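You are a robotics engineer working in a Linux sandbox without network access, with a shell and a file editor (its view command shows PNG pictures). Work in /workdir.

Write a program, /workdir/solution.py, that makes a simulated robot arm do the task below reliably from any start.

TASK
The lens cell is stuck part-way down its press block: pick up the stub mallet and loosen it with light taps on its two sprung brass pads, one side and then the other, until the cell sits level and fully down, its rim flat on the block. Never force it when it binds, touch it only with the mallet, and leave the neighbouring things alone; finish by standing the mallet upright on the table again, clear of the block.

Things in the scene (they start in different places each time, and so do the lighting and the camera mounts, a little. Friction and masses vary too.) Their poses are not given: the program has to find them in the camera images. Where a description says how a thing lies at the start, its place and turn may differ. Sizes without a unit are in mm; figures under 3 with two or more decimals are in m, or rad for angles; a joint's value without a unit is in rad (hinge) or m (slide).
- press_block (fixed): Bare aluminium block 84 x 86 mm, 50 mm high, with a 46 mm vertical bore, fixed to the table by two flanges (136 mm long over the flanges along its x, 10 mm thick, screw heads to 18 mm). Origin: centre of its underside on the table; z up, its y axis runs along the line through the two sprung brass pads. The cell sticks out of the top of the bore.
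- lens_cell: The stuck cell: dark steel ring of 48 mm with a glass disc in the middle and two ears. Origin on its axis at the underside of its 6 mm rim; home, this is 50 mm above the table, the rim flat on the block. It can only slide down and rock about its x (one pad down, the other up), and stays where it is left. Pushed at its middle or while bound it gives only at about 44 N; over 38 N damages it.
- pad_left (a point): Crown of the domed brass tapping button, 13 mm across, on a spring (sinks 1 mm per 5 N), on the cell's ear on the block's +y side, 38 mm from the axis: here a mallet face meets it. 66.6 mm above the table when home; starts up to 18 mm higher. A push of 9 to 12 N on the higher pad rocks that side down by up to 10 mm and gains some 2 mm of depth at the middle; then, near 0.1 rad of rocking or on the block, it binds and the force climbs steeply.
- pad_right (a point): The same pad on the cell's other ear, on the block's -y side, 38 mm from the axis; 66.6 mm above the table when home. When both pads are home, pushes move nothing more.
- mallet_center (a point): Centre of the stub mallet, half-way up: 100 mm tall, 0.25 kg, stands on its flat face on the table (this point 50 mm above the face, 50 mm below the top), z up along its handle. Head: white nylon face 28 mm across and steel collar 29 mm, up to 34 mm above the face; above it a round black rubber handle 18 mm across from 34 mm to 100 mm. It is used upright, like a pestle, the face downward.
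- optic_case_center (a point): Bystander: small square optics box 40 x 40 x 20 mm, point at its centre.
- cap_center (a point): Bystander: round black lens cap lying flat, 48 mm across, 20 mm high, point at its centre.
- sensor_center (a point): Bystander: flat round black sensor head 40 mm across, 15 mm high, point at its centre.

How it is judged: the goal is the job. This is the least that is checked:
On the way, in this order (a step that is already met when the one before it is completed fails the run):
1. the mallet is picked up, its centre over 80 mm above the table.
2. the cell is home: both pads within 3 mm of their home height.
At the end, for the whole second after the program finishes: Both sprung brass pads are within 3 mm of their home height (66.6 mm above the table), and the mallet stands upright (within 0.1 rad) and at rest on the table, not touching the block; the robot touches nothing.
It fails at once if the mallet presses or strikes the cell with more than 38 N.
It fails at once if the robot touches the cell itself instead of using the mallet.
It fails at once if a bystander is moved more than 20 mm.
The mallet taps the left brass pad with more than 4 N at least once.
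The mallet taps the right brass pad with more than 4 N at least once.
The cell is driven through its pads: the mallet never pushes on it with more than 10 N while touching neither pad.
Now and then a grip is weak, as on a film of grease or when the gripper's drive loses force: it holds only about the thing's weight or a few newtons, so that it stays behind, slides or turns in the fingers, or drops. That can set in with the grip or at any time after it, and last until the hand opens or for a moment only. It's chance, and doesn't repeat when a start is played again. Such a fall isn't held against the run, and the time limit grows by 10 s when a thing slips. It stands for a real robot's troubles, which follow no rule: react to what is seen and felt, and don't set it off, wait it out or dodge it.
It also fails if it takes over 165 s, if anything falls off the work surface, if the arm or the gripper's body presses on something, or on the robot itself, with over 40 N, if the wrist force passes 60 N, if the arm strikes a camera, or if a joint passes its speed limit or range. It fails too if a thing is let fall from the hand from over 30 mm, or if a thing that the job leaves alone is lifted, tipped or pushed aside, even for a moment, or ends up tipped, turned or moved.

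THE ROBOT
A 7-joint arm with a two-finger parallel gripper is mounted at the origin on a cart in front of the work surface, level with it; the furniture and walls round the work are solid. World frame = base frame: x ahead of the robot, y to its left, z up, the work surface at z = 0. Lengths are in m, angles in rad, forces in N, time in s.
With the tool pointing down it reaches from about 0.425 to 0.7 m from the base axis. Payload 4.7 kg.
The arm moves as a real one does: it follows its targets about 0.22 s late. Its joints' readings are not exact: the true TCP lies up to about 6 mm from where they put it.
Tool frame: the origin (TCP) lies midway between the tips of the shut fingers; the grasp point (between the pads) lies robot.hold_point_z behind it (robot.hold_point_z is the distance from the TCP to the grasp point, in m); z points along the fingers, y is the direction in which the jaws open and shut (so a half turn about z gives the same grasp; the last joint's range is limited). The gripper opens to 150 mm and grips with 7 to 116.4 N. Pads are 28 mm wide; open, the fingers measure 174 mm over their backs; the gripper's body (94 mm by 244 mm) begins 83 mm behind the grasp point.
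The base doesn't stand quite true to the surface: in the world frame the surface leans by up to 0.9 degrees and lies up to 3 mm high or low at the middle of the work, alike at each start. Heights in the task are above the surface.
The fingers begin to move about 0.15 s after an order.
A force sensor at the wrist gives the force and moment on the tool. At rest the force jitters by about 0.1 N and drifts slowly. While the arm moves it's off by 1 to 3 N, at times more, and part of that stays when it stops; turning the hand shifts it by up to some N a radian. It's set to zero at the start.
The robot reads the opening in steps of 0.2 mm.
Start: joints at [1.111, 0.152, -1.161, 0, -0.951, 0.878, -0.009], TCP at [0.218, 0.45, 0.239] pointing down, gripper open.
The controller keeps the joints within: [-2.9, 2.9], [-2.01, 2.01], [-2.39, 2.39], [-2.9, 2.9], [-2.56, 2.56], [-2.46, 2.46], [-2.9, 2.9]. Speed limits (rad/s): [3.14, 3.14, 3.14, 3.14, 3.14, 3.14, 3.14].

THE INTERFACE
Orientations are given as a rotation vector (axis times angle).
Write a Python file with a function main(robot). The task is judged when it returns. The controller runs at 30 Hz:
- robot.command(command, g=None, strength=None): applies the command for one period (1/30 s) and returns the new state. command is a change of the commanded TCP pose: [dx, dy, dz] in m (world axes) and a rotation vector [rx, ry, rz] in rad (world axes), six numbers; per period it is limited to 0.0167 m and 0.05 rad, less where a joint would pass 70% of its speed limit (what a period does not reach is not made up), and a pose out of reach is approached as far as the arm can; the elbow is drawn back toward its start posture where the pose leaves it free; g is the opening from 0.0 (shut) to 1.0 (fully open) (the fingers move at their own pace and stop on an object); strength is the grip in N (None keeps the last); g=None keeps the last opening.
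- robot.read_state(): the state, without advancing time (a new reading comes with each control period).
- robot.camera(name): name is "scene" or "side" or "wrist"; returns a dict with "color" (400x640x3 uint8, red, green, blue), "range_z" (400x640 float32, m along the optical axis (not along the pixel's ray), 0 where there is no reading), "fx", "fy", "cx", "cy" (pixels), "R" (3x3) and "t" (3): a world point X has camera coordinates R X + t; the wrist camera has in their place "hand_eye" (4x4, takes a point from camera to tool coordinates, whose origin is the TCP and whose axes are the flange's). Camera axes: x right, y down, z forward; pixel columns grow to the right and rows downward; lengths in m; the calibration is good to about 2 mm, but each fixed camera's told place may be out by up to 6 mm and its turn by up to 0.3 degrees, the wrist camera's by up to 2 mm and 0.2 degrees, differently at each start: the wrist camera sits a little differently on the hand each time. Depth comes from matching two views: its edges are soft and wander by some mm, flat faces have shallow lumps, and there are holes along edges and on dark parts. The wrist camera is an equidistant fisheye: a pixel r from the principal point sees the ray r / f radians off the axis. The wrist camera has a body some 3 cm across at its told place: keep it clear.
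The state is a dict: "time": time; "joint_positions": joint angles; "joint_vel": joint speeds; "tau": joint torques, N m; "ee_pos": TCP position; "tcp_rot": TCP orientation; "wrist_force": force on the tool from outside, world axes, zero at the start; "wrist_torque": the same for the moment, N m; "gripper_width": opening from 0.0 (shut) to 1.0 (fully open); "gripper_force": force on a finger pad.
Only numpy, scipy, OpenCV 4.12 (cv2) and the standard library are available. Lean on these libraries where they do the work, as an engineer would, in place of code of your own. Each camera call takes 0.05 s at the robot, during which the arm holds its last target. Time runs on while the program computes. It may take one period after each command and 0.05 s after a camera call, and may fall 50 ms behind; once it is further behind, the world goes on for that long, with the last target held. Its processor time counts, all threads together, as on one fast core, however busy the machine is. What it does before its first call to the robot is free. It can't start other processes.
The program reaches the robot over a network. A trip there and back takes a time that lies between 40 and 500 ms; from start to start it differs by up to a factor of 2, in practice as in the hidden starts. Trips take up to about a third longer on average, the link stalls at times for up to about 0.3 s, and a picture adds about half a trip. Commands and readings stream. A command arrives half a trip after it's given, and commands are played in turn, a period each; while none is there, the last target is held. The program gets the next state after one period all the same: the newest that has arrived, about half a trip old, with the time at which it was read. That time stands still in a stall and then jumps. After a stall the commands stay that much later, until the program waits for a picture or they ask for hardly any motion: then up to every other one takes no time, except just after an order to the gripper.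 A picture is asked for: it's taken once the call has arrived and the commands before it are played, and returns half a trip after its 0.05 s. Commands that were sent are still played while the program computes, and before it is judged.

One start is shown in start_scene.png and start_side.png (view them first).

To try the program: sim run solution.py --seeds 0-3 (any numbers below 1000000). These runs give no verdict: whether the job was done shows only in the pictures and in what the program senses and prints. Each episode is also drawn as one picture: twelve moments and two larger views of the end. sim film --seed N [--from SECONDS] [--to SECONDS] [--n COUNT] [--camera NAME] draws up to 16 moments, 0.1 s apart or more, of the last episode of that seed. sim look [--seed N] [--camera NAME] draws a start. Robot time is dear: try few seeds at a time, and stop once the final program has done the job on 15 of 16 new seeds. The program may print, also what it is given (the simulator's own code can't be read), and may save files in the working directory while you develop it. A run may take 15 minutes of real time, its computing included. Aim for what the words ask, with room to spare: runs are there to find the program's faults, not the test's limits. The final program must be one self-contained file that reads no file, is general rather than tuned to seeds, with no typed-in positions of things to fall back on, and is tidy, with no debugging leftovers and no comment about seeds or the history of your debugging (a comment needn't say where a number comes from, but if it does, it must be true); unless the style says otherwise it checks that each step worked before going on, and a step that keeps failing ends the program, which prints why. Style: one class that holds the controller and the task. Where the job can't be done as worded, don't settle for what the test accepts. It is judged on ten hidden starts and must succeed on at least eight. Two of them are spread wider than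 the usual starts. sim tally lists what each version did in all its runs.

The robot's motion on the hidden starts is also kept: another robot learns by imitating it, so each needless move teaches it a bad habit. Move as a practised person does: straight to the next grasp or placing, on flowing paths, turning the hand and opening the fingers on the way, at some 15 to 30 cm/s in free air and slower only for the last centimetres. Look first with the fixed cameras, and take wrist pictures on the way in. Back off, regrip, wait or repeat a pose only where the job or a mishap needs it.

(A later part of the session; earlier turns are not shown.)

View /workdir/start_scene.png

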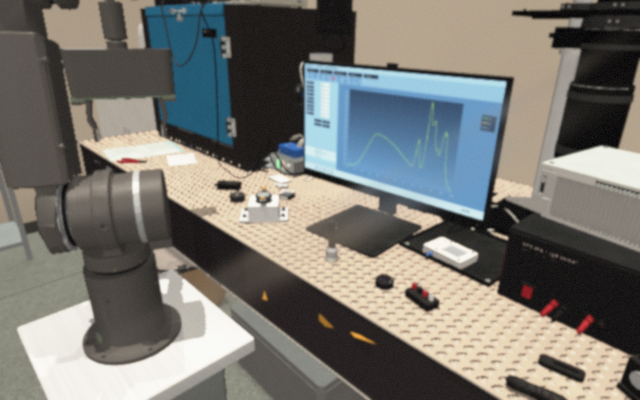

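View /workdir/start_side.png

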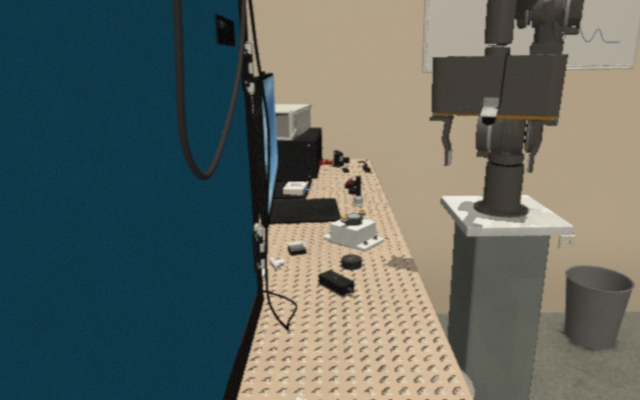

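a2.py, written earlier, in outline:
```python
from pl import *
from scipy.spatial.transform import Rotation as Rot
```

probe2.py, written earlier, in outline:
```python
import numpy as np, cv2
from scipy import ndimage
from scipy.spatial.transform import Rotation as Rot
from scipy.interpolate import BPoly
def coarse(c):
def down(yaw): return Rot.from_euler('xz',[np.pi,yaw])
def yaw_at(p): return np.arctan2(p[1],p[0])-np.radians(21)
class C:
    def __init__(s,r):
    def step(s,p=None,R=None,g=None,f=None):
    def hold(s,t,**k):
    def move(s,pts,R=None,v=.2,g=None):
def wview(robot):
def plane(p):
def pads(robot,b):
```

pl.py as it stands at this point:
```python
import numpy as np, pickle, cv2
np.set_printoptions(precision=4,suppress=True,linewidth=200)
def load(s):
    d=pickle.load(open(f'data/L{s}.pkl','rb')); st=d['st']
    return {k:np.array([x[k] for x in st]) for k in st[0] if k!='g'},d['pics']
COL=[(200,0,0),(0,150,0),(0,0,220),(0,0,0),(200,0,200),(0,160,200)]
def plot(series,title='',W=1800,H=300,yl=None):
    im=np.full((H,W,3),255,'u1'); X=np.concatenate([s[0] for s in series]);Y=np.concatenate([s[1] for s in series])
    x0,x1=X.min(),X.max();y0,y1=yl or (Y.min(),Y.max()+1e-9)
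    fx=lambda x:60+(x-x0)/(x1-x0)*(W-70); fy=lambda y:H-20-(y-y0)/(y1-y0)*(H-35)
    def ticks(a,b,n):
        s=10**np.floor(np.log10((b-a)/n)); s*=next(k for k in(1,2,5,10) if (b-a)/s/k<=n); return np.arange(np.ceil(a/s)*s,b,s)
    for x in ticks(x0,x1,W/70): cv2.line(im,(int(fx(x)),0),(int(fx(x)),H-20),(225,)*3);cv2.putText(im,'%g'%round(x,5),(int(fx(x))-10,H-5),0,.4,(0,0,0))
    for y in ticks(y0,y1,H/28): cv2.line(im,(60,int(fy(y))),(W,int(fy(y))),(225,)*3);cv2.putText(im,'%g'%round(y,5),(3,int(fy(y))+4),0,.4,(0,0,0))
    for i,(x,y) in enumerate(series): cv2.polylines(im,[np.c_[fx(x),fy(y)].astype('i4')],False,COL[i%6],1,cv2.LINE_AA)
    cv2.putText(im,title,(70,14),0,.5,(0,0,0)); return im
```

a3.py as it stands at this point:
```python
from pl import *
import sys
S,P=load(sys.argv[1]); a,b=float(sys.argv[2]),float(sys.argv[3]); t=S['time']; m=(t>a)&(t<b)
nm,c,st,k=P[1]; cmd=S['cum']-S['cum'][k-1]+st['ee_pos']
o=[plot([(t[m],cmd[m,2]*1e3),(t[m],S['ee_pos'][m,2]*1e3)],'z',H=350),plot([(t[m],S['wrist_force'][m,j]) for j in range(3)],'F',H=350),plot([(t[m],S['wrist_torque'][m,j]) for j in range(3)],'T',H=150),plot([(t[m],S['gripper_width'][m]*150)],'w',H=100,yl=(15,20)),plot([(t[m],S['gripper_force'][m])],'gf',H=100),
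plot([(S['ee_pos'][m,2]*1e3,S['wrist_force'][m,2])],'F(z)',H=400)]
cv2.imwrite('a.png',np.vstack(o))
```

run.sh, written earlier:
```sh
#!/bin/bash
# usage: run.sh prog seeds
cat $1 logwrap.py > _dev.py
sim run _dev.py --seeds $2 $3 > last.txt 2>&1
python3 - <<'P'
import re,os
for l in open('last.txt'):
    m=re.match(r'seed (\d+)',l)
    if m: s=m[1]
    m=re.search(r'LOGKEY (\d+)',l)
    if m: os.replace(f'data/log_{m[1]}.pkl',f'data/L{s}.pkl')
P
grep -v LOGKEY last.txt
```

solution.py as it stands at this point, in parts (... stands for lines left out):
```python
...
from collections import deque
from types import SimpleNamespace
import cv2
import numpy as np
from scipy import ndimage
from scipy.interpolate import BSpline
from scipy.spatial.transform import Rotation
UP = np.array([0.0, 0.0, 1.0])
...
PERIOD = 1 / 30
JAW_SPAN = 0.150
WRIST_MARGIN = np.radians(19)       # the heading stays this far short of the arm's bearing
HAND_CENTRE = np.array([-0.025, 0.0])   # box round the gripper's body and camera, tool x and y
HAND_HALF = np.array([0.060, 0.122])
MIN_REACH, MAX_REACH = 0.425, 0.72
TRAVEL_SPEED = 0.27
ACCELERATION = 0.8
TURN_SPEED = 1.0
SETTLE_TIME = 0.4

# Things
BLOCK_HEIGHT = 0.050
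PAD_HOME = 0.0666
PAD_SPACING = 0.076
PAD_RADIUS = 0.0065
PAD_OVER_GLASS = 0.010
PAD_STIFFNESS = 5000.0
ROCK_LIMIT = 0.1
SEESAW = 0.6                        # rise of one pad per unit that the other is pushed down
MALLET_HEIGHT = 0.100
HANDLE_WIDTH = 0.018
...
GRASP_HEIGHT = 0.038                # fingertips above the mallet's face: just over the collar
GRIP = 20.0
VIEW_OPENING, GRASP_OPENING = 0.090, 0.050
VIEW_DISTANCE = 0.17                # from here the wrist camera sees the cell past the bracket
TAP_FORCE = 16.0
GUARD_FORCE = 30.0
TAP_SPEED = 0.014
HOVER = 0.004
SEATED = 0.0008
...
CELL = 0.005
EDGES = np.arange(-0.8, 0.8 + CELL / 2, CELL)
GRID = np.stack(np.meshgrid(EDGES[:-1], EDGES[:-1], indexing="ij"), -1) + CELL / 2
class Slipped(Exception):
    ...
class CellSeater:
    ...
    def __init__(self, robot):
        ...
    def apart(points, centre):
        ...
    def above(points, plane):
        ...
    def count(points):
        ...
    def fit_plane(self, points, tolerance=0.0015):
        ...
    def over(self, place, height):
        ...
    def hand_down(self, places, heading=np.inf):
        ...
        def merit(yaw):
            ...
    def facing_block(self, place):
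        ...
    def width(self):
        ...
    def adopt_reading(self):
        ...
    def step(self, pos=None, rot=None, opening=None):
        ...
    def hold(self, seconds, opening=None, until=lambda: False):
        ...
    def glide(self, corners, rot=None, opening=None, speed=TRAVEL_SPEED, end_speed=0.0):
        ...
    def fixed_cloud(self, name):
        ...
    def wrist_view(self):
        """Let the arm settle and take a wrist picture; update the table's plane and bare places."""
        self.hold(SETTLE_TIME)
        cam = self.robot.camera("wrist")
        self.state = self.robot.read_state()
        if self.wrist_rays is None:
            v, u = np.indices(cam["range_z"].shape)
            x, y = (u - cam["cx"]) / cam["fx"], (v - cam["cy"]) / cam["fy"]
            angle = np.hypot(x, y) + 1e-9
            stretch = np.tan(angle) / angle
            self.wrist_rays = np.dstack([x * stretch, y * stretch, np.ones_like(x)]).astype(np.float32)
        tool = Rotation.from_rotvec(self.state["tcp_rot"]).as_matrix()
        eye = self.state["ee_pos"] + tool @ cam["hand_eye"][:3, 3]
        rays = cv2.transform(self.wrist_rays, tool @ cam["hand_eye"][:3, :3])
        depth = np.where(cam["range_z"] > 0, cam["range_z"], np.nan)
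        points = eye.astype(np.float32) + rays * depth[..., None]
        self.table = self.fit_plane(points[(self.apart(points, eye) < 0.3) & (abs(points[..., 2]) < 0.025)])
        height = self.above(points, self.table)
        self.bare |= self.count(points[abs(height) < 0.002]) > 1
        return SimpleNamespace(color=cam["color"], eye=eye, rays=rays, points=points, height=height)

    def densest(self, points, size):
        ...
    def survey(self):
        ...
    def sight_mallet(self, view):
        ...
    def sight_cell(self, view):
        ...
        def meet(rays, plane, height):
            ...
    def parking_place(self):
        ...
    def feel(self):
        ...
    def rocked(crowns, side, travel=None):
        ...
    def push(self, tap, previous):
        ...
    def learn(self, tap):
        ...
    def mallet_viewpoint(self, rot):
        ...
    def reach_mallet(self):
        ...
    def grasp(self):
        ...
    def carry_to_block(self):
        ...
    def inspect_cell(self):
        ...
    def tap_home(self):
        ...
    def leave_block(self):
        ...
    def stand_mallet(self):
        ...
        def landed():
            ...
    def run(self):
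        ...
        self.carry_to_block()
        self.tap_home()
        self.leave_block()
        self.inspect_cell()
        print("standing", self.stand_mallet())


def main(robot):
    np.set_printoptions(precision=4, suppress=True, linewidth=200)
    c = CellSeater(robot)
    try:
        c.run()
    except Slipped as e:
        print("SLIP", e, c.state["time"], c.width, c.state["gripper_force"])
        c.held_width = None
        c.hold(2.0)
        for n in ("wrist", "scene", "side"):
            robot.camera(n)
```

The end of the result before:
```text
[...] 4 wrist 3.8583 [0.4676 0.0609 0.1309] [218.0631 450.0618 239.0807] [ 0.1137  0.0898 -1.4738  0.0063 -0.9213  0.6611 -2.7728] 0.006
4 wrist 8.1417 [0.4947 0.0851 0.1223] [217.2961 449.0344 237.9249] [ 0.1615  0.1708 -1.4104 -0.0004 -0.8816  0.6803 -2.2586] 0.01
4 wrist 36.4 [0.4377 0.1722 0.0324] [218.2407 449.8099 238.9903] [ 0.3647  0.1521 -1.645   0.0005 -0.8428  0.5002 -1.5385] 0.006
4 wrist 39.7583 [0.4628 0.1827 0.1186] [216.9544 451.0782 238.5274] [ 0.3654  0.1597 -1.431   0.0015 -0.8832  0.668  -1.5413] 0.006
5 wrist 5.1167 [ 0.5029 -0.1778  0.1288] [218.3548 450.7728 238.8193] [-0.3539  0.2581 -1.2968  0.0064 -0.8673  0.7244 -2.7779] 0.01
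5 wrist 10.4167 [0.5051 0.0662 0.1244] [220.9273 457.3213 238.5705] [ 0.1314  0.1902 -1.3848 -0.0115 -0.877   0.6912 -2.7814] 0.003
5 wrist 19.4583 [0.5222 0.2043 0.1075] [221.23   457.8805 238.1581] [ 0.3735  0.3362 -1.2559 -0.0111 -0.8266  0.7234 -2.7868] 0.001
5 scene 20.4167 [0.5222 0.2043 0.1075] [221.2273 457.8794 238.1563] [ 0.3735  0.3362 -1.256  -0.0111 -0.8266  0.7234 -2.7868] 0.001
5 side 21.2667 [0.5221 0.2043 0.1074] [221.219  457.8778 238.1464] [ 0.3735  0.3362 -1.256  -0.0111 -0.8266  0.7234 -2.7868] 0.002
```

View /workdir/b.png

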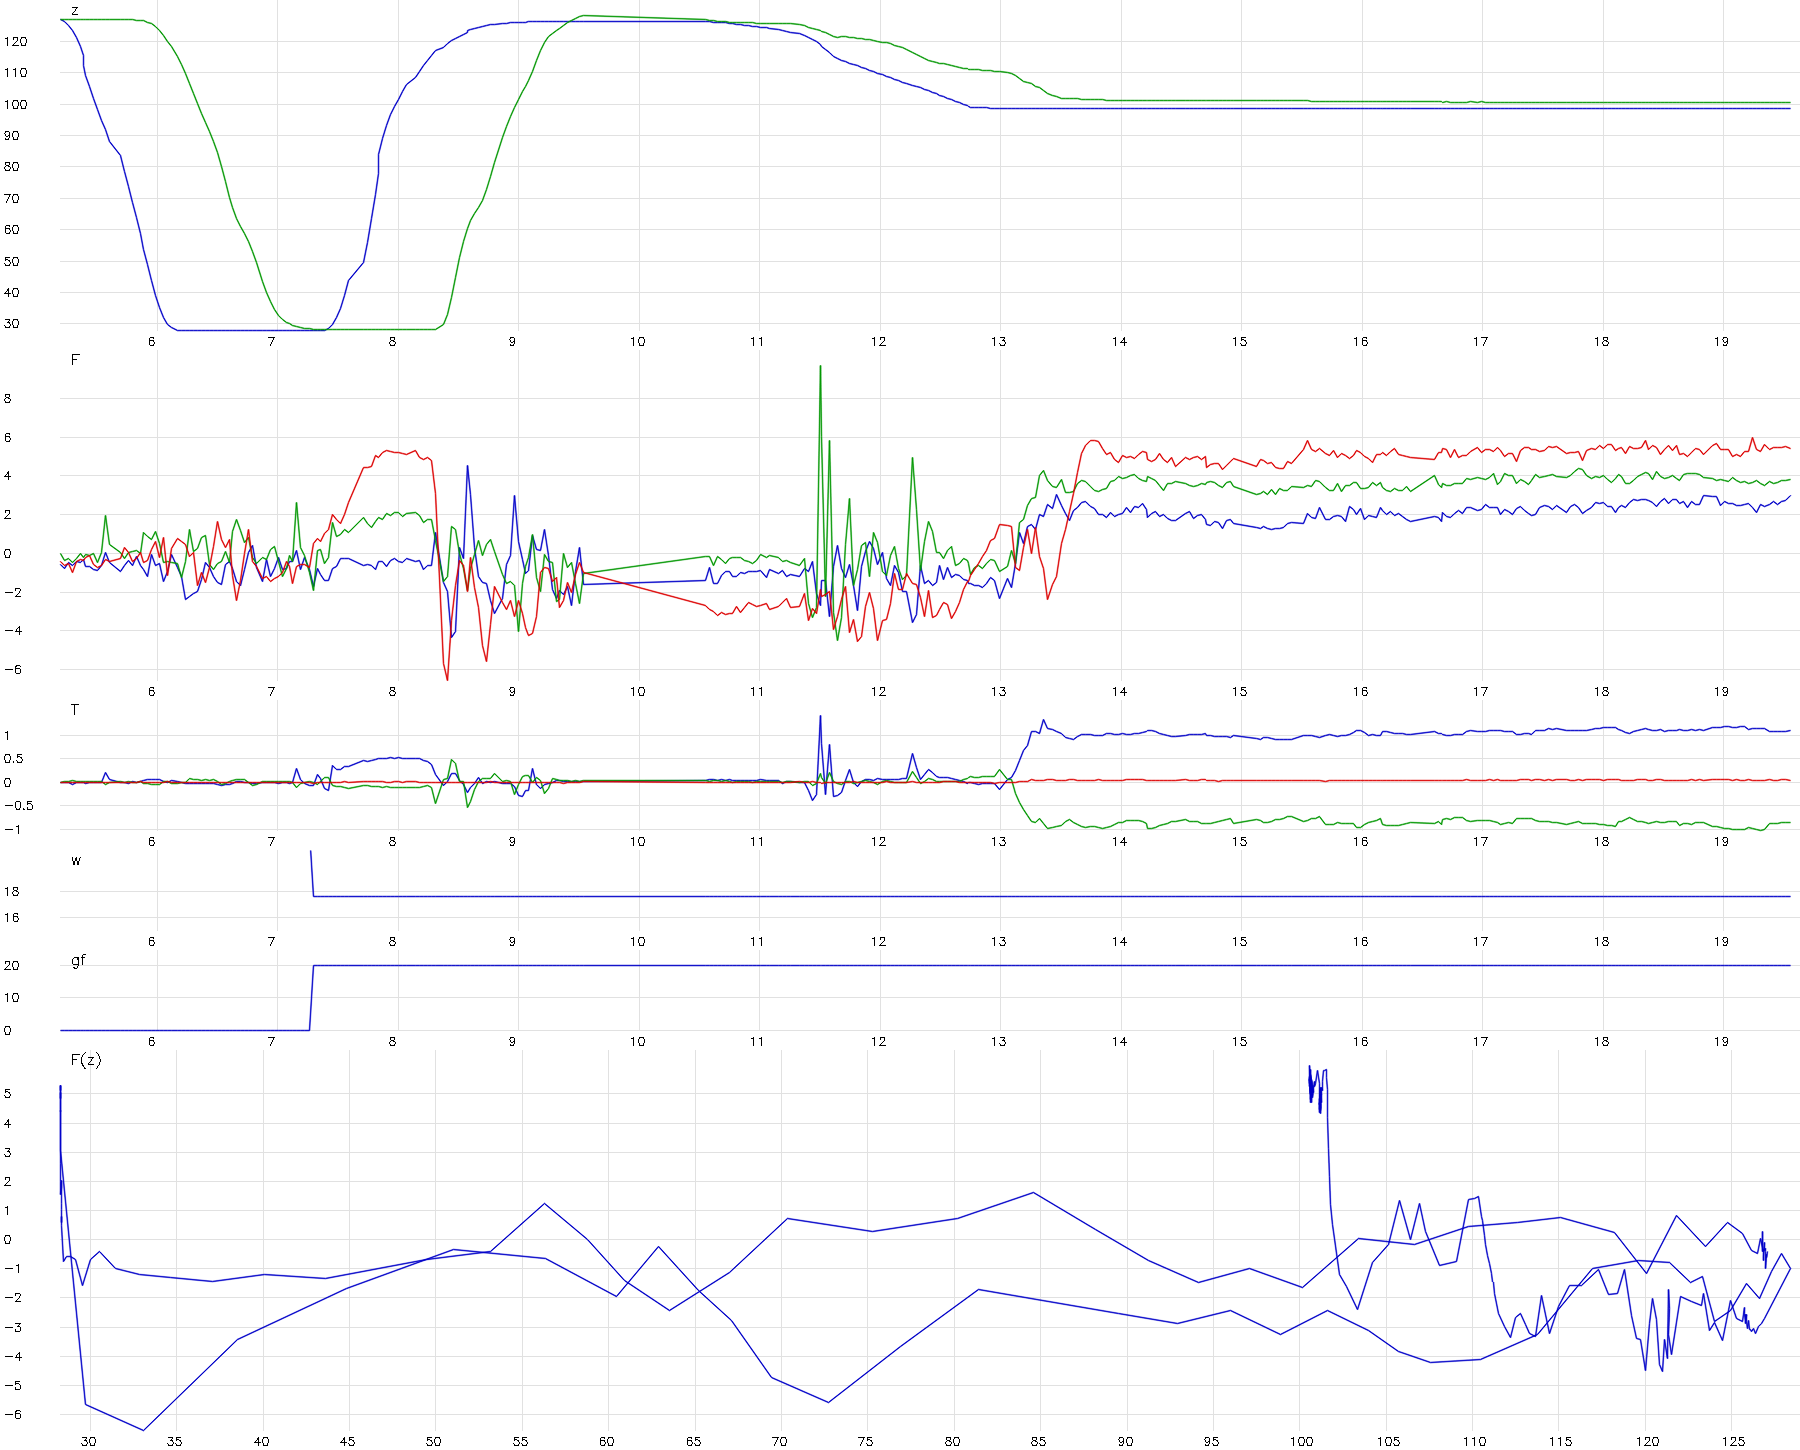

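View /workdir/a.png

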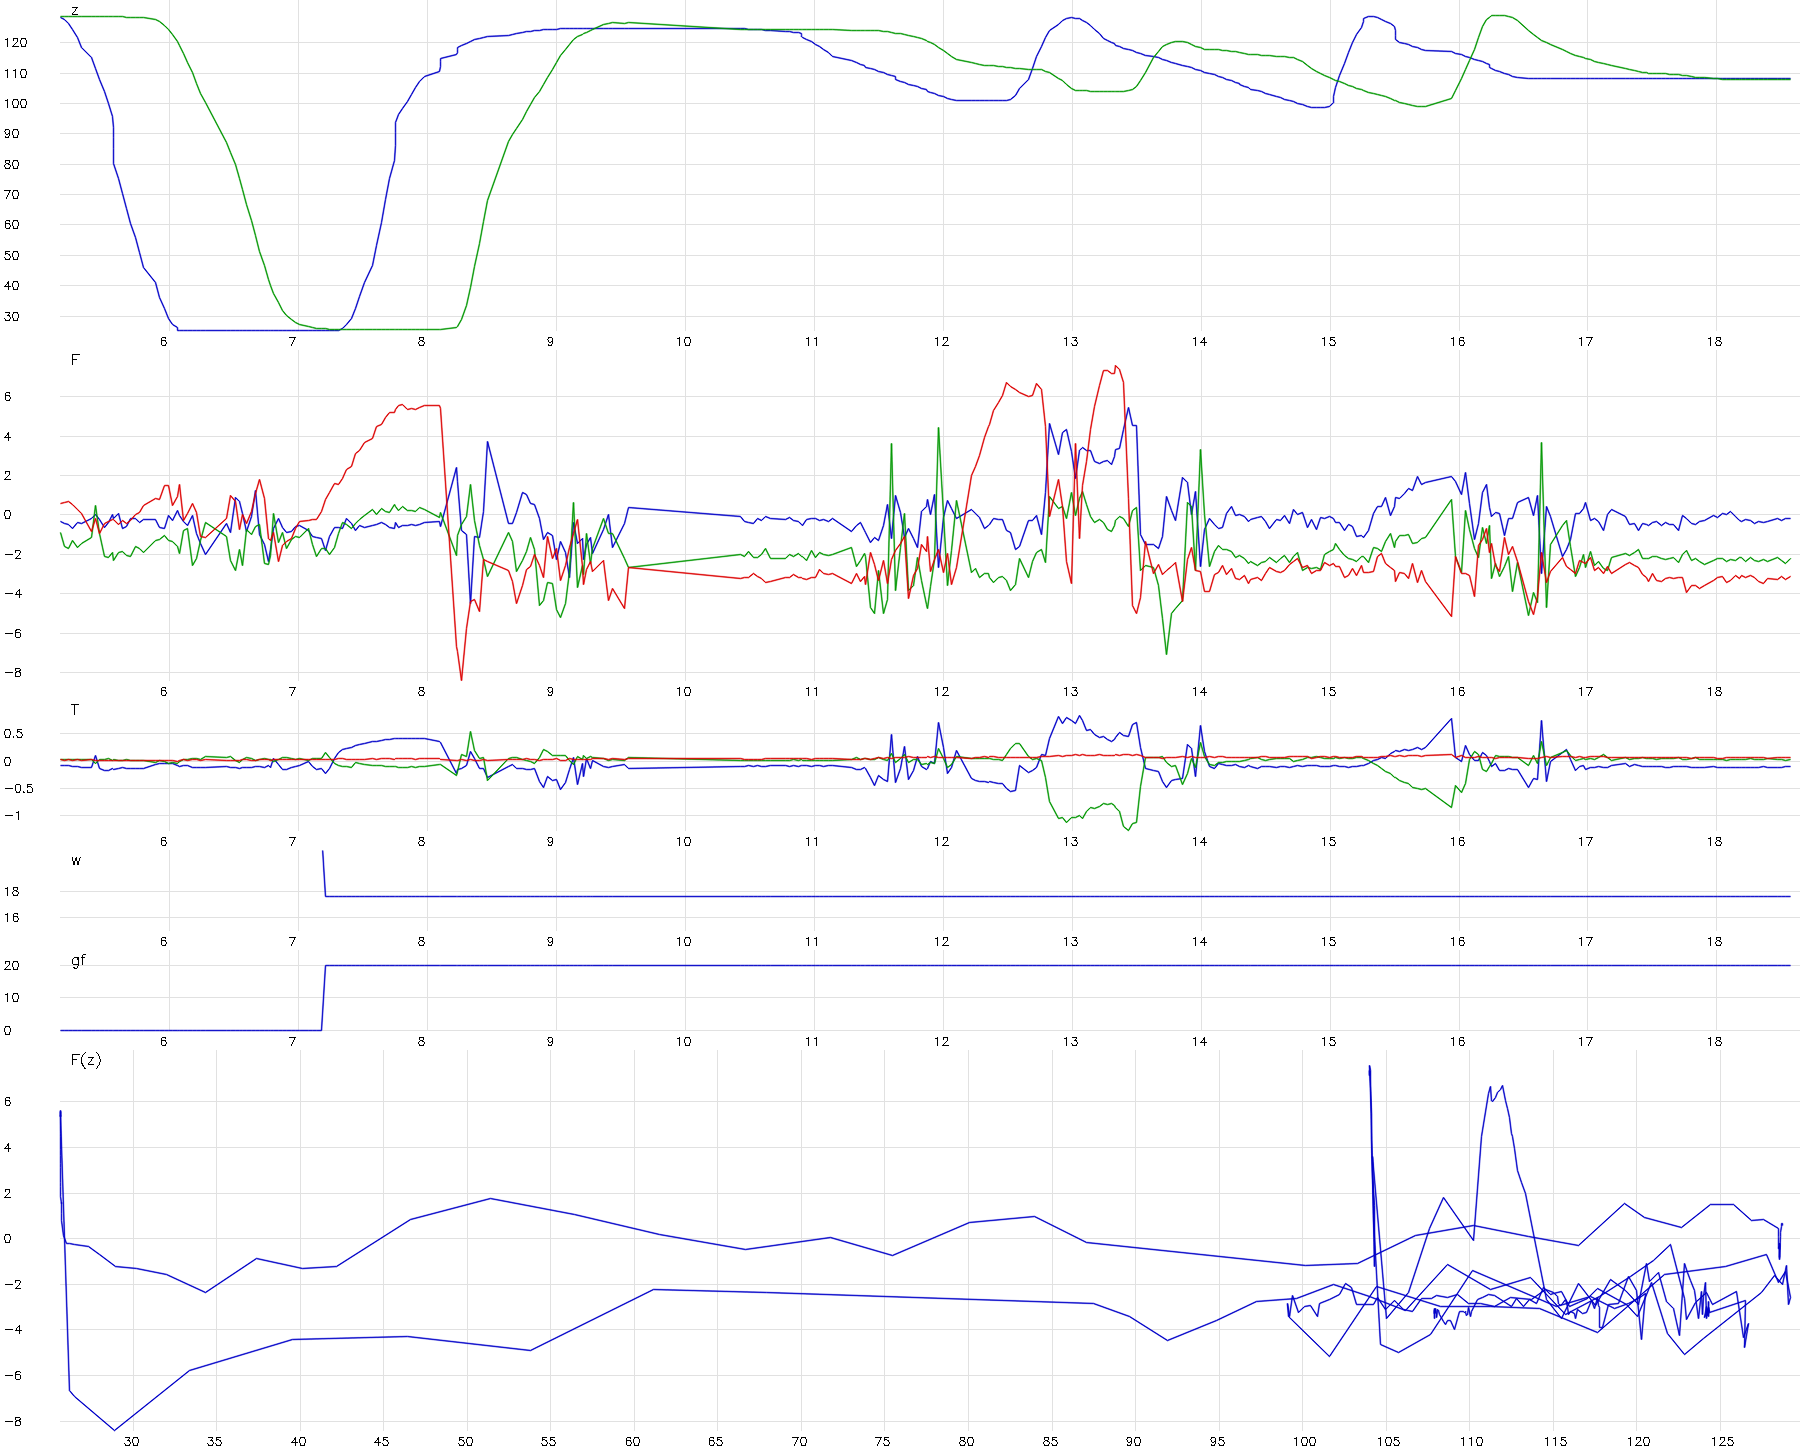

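```bash
cd /workdir; cat > a5.py <<'E'
from a2 import *
from probe2 import plane
import sys
for s in sys.argv[1:]:
    S,P=load(s)
    for nm,c,st,k in P:
        if nm!='wrist':continue
        W=wcloud(c,st); ok=c['range_z']>0; e=st['ee_pos']
        pl=plane(W[ok&(np.linalg.norm(W[...,:2]-e[:2],axis=2)<.3)&(abs(W[...,2])<.025)])
        h=W[...,2]-W[...,:2]@pl[:2]-pl[2]; top=h[ok&(abs(h-.05)<.002)&(W[...,0]<.65)&(W[...,0]>.35)]
        print(s,'%.1f'%st['time'],e,'slope',pl[:2],'z under %.1f'%(1e3*pl@[*e[:2],1]),'detrended %.1f'%(1e3*(pl@[*e[:2],1]-.008*(e[0]-.5)-.006*(e[1]-.1))),'bracket %.2f'%(1e3*np.median(c['range_z'][180:220,370:410])),'top %.2f'%(1e3*np.median(top) if len(top) else 0))
E
python3 a5.py 0 1 2 3 4 5
cat > a6.py <<'E'
from pl import *
S,P=load(4)
m=(S['time']>6.5)&(S['time']<8.6)
print(np.c_[S['time'],S['ee_pos'],S['cum']+[.218,.45,.239]][m][::2])
E
python3 a6.py
```

```text
0 4.7 [0.4367 0.0133 0.144 ] slope [0.0087 0.0036] z under -7.3 detrended -6.3 bracket 83.40 top 50.13
0 7.1 [ 0.4205 -0.023   0.0493] slope [0.0088 0.0029] z under -9.4 detrended -8.0 bracket 83.43 top 49.89
0 9.2 [ 0.4205 -0.0231  0.0487] slope [0.0089 0.0038] z under -7.0 detrended -5.6 bracket 83.42 top 49.91
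0 12.4 [0.3939 0.0378 0.1589] slope [0.0097 0.0033] z under -6.5 detrended -5.2 bracket 83.45 top 49.98
0 14.6 [0.4162 0.1848 0.1589] slope [0.0087 0.0043] z under -5.9 detrended -5.8 bracket 83.41 top 50.12
0 17.4 [0.4156 0.2463 0.159 ] slope [0.0138 0.0017] z under -5.1 detrended -5.3 bracket 83.44 top 49.88
1 4.9 [ 0.4785 -0.0984  0.1439] slope [0.0082 0.007 ] z under -6.2 detrended -4.9 bracket 83.05 top 49.57
1 7.1 [ 0.4545 -0.1311  0.0493] slope [0.0089 0.0062] z under -8.1 detrended -6.4 bracket 83.04 top 49.90
1 9.1 [ 0.4542 -0.1314  0.0489] slope [0.0087 0.0061] z under -6.6 detrended -4.8 bracket 83.06 top 49.59
1 12.6 [0.5517 0.1087 0.159 ] slope [0.0114 0.0047] z under -3.3 detrended -3.8 bracket 83.01 top 49.58
1 14.5 [0.5731 0.2582 0.159 ] slope [0.0122 0.0037] z under -2.2 detrended -3.7 bracket 83.03 top 49.71
1 17.0 [0.5731 0.3181 0.159 ] slope [0.0116 0.0051] z under -1.9 detrended -3.8 bracket 83.04 top 49.69
2 5.0 [0.4544 0.0366 0.129 ] slope [0.0077 0.0083] z under -7.2 detrended -6.5 bracket 84.08 top 49.77
2 9.2 [0.4679 0.0978 0.1397] slope [0.0104 0.0077] z under -5.2 detrended -5.0 bracket 84.13 top 49.75
2 78.4 [0.4686 0.0981 0.14  ] slope [0.0059 0.0087] z under -6.3 detrended -6.0 bracket 84.09 top 50.09
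3 5.2 [ 0.5414 -0.1432  0.1271] slope [0.0046 0.0063] z under -9.8 detrended -8.6 bracket 82.96 top 49.86
3 10.5 [0.5107 0.0696 0.1271] slope [0.0066 0.0038] z under -8.5 detrended -8.4 bracket 82.93 top 50.06
4 3.9 [0.4676 0.0609 0.1309] slope [0.0037 0.0067] z under -11.4 detrended -10.9 bracket 84.59 top 49.83
4 8.1 [0.4947 0.0851 0.1223] slope [0.0143 0.0053] z under -5.1 detrended -5.0 bracket 84.59 top 49.66
4 36.4 [0.4377 0.1722 0.0324] slope [0.007  0.0047] z under -8.8 detrended -8.8 bracket 84.52 top 49.91
4 39.8 [0.4628 0.1827 0.1186] slope [0.0078 0.0052] z under -7.1 detrended -7.3 bracket 84.61 top 50.00
5 5.1 [ 0.5029 -0.1778  0.1288] slope [0.0088 0.0076] z under -12.2 detrended -10.6 bracket 84.05 top 50.40
5 10.4 [0.5051 0.0662 0.1244] slope [0.0099 0.0068] z under -9.8 detrended -9.7 bracket 84.04 top 50.03
5 19.5 [0.5222 0.2043 0.1075] slope [0.0098 0.0063] z under -8.0 detrended -8.8 bracket 84.06 top 50.14
[[6.5167 0.4569 0.0286 0.0263 0.4585 0.0304 0.1058]
 [6.5833 0.4569 0.0286 0.0263 0.4621 0.0358 0.1121]
 [6.6417 0.4569 0.0286 0.0263 0.4681 0.0449 0.1173]
 [6.7417 0.4554 0.0279 0.0267 0.4763 0.0573 0.1209]
 [6.8083 0.4493 0.0267 0.0315 0.4838 0.0686 0.1225]
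 [6.8417 0.4471 0.0265 0.0362 0.4894 0.0771 0.1232]
 [6.8667 0.4469 0.0265 0.0401 0.4932 0.0828 0.1234]
 [6.9333 0.4494 0.0265 0.0523 0.4949 0.0854 0.1234]
 [7.     0.4536 0.0265 0.0649 0.4954 0.086  0.1234]
 [7.15   0.4545 0.0265 0.0861 0.4954 0.086  0.1234]
 [7.2167 0.4559 0.0275 0.0937 0.4954 0.086  0.1234]
 [7.2167 0.4559 0.0275 0.0937 0.4954 0.086  0.1234]
 [7.2833 0.4591 0.0295 0.1022 0.4954 0.086  0.1234]
 [7.35   0.4636 0.0328 0.1086 0.4954 0.086  0.1234]
 [8.1917 0.4948 0.0853 0.1225 0.4956 0.0864 0.1234]
 [8.2583 0.4949 0.0854 0.1226 0.4978 0.0892 0.1234]
 [8.325  0.495  0.0855 0.1227 0.5021 0.0947 0.1235]
 [8.3583 0.4951 0.0855 0.1228 0.5085 0.103  0.1235]
 [8.3917 0.4951 0.0856 0.1228 0.5171 0.114  0.1236]
 [8.4583 0.4952 0.0856 0.1228 0.5277 0.1276 0.1237]
 [8.525  0.4952 0.0856 0.1229 0.5387 0.1417 0.1239]]
```

```bash
cd /workdir; cat > a7.py <<'E'
from pl import *
import sys
S,P=load(sys.argv[1]); a,b=float(sys.argv[2]),float(sys.argv[3]); t=S['time']; m=(t>a)&(t<b)
cmd=(S['cum']+[.218,.4501,.2388])*1e3; e=S['ee_pos']*1e3
o=[np.hstack([plot([(cmd[m,i],cmd[m,j]),(e[m,i],e[m,j])],'xyz'[i]+'xyz'[j],W=600,H=500) for i,j in((1,2),(0,2),(1,0))])]
o+=[plot([(t[m],cmd[m,j]),(t[m],e[m,j])],'xyz'[j],H=250) for j in range(3)]
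cv2.imwrite('a.png',np.vstack(o))
E
python3 a7.py 4 0 10.5; cp a.png b.png; python3 a7.py 4 10.5 24
```

View /workdir/a.png

View /workdir/b.png

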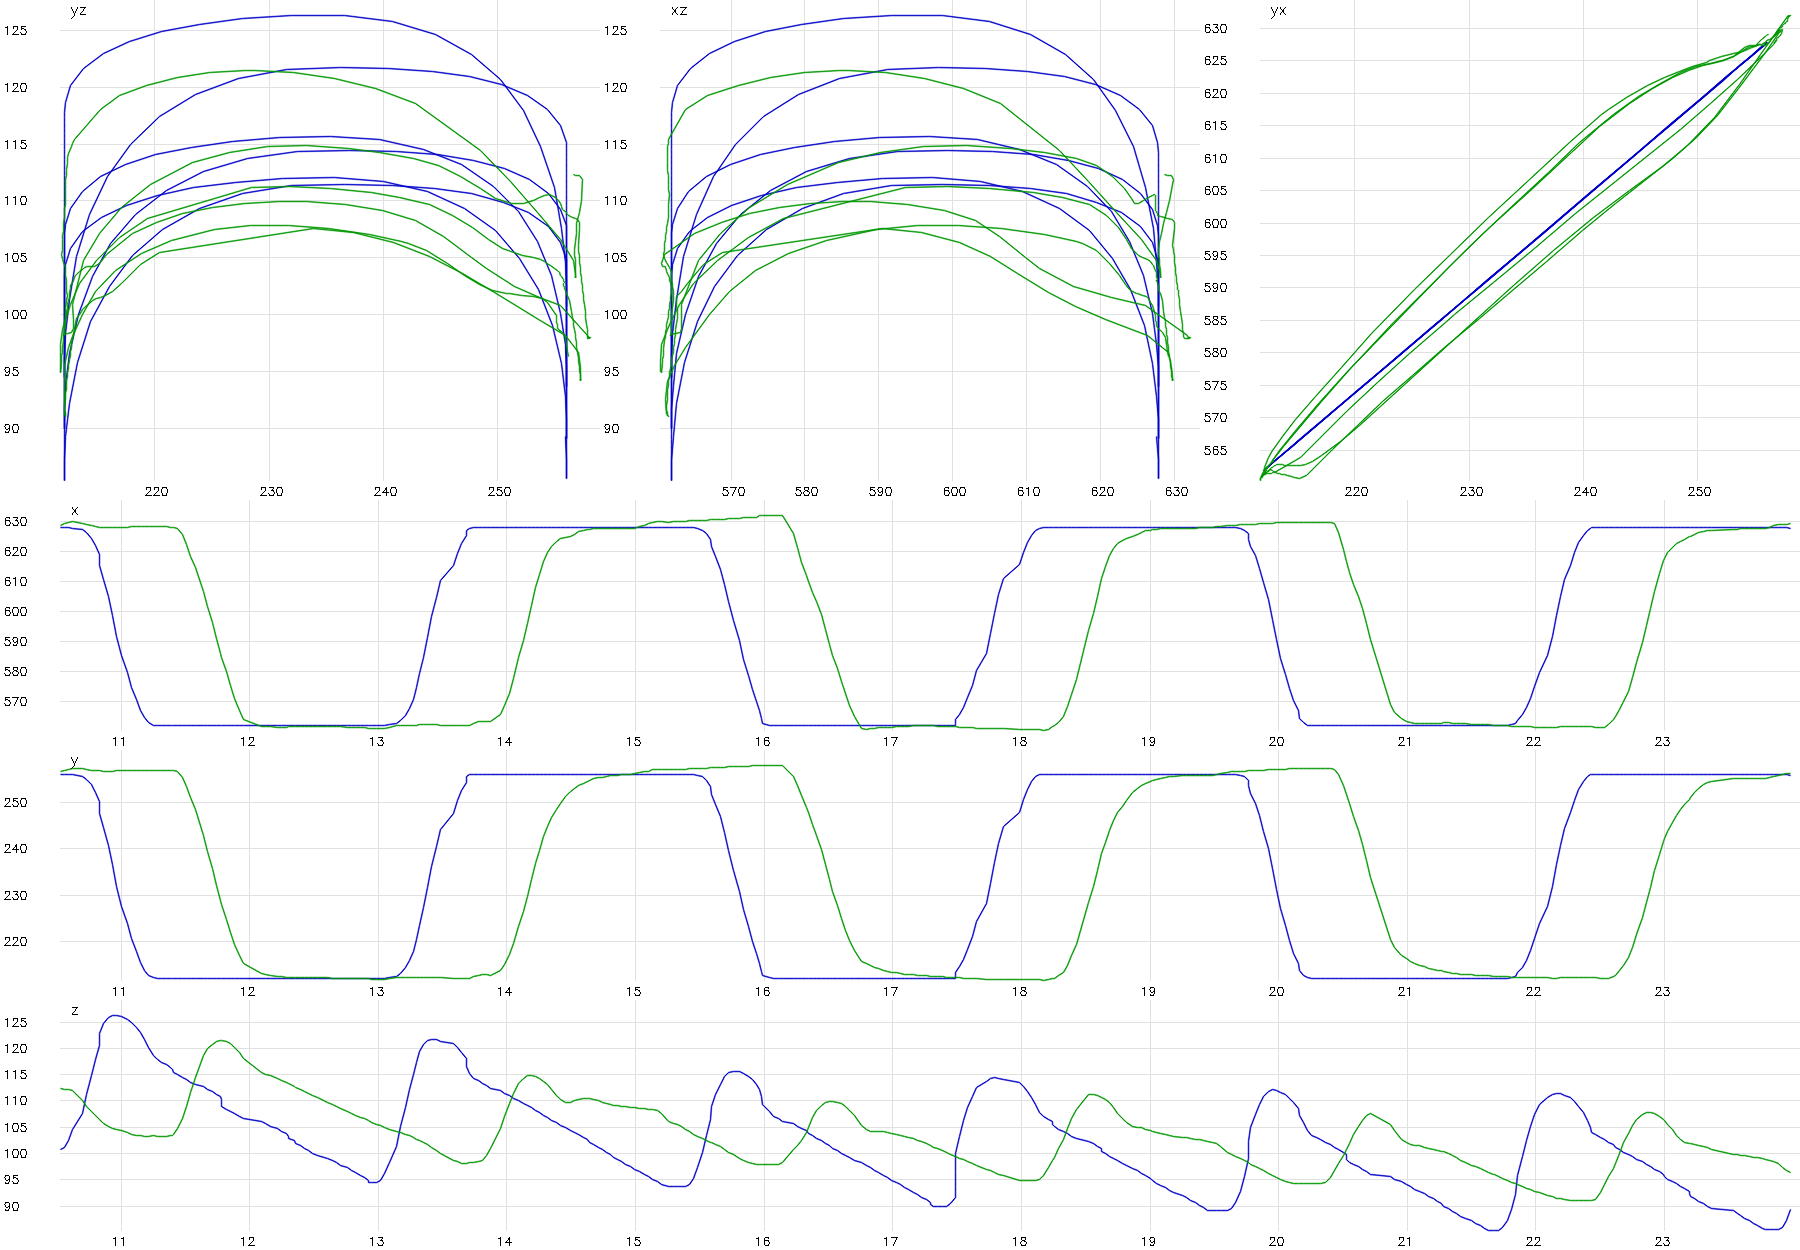

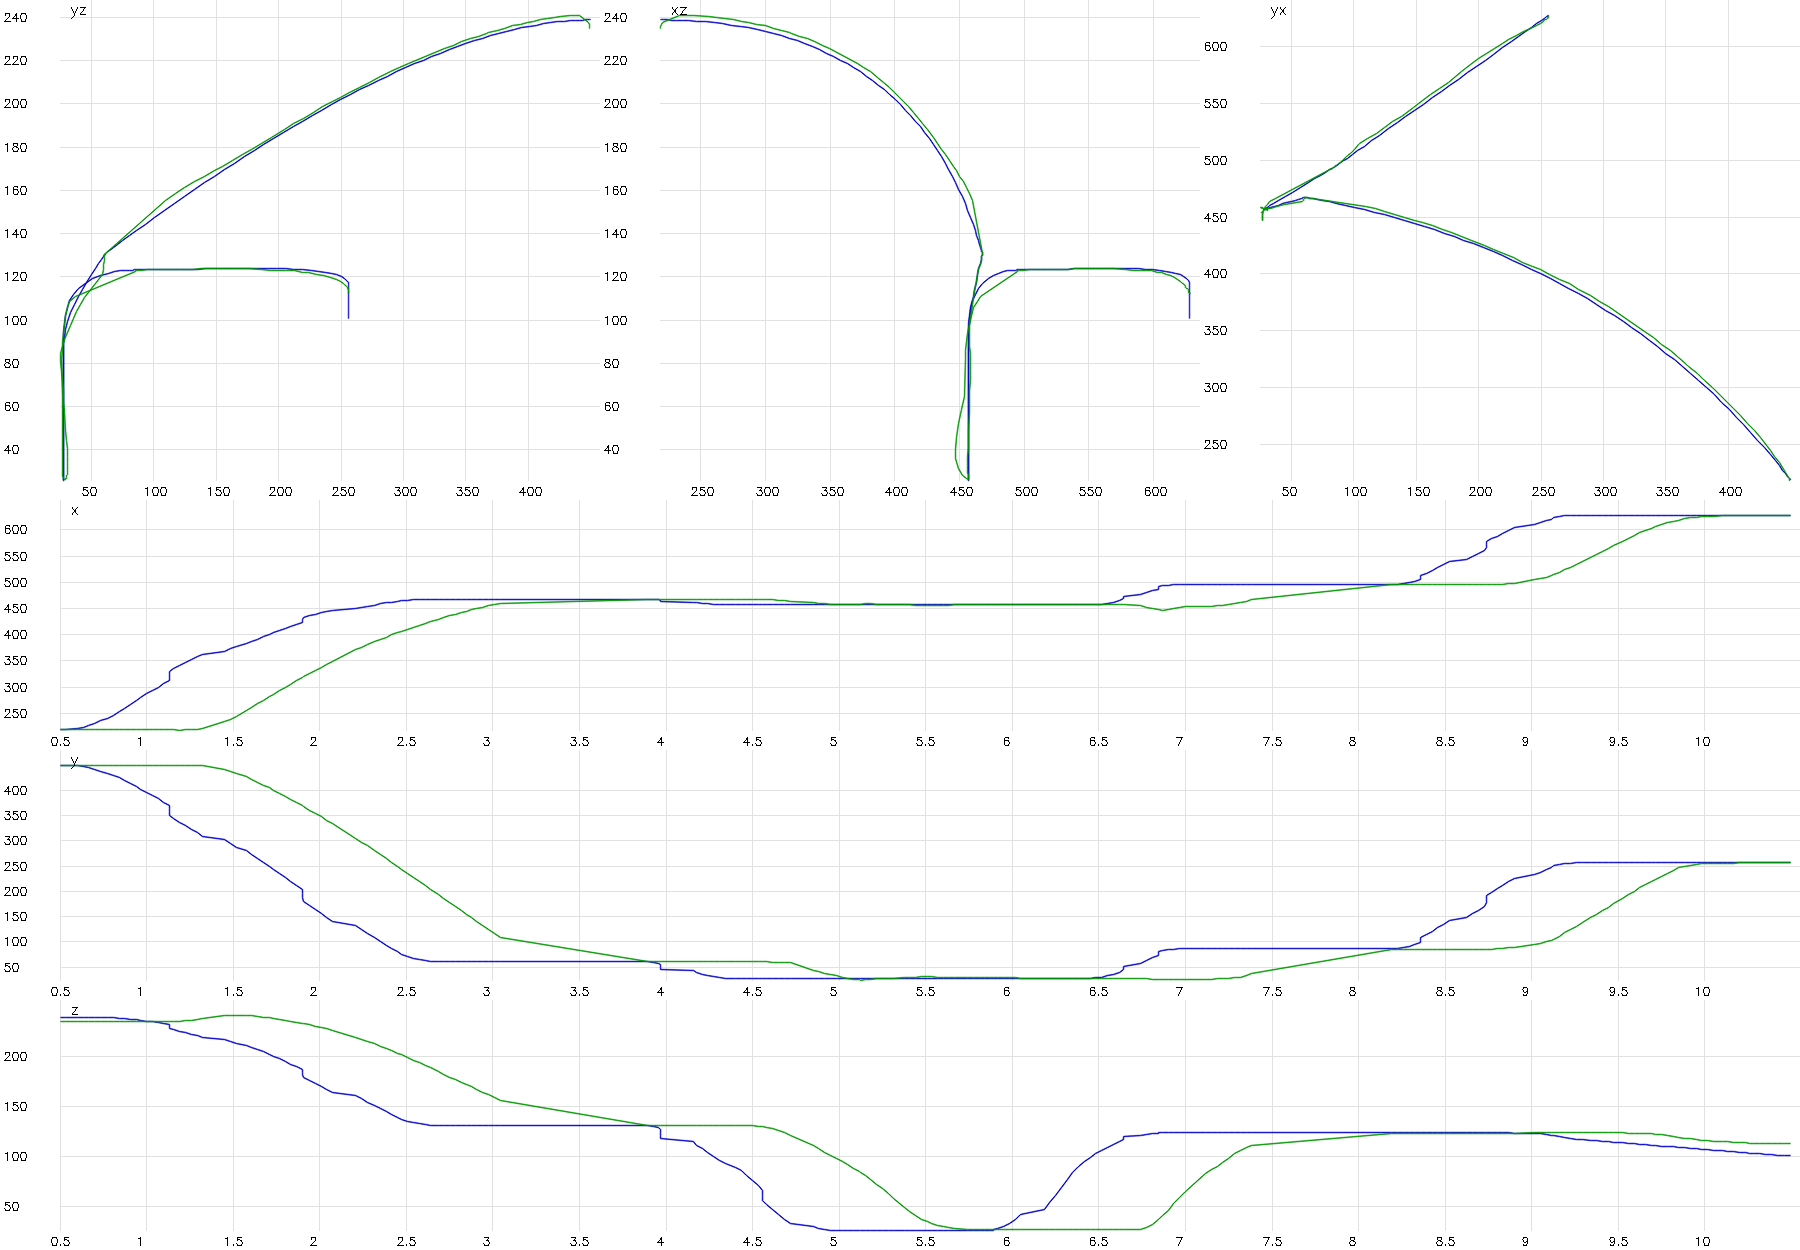

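```bash
cd /workdir; python3 - <<'E'
s=open('solution.py').read()
s=s.replace('''        self.hold(SETTLE_TIME)
''','''        self.hold(1.5, until=lambda: np.linalg.norm(self.state["ee_pos"] - self.pos) < 0.007)
''').replace("ACCELERATION = 0.8","ACCELERATION = 0.55").replace("SETTLE_TIME = 0.4\n","")
open('solution.py','w').write(s)
s=s[:s.index('def main')]+'''
def main(robot):
    global GRIP, GRASP_HEIGHT
    c=CellSeater(robot); c.survey(); c.reach_mallet(); c.sight_mallet(c.wrist_view())
    GRASP_HEIGHT=.06; GRIP=8.; c.grasp()
    for GRIP in (8.,14.):
        c.hold(.5)
        for k in range(110):
            c.step(c.pos-UP*(.003*PERIOD if c.state['wrist_force'][2]<25 else 0))
        c.hold(1.5); c.glide([np.r_[c.pos[:2],c.state['ee_pos'][2]]])
'''
open('probe3.py','w').write(s)
E
./run.sh probe3.py 6-7; python3 a3.py 6 7 200; cp a.png b.png; python3 a3.py 7 7 200; python3 -c "
import cv2,numpy as np
cv2.imwrite('a.png',np.vstack([cv2.imread('b.png')[:700],cv2.imread('a.png')[:700]]))"
```

View /workdir/a.png

```text
seed 6: ran (21.57 s)
  peaks (forces smoothed over 0.04 s; joint_speed as a share of its limit): {'wrist_N': 31.38, 'joint_speed': 0.43}
  printed:
    DBG mallet [ 0.46445922 -0.02648438] (463.0232849121094, -27.403133392333984) 8.782997131347656 [ 0.46213144 -0.02668285  0.09370852] 274 [ 0.00871292  0.00506199 -0.0088254 ]
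    DBG mallet [ 0.46302328 -0.02740313] (463.3611145019531, -27.66728973388672) 9.12454605102539 [ 0.46210596 -0.02643494  0.09380159] 254 [ 0.00888332  0.00542631 -0.00883919]
    DBG grasp 8.025 0.0604631890467159 0.0177667377967458 7.993751764297485
seed 7: ran (21.93 s)
  peaks (forces smoothed over 0.04 s; joint_speed as a share of its limit): {'wrist_N': 28.74, 'joint_speed': 0.48}
  printed:
    DBG mallet [0.43630042 0.08379952] (435.6270446777344, 82.18610382080078) 9.14586353302002 [0.43421805 0.08256837 0.09299764] 277 [ 0.01149261  0.00661412 -0.01148658]
    DBG mallet [0.43562704 0.0821861 ] (435.4493103027344, 81.87356567382812) 8.712235450744629 [0.43442187 0.08328691 0.09270356] 250 [ 0.01112402  0.00687136 -0.01129253]
    DBG grasp 8.3083 0.0605097771367971 0.0177667377967458 7.9695725440979
seed 6 drawn, picture: /workdir/pics/film_14_6.png
seed 7 drawn, picture: /workdir/pics/film_14_7.png
2 run
```

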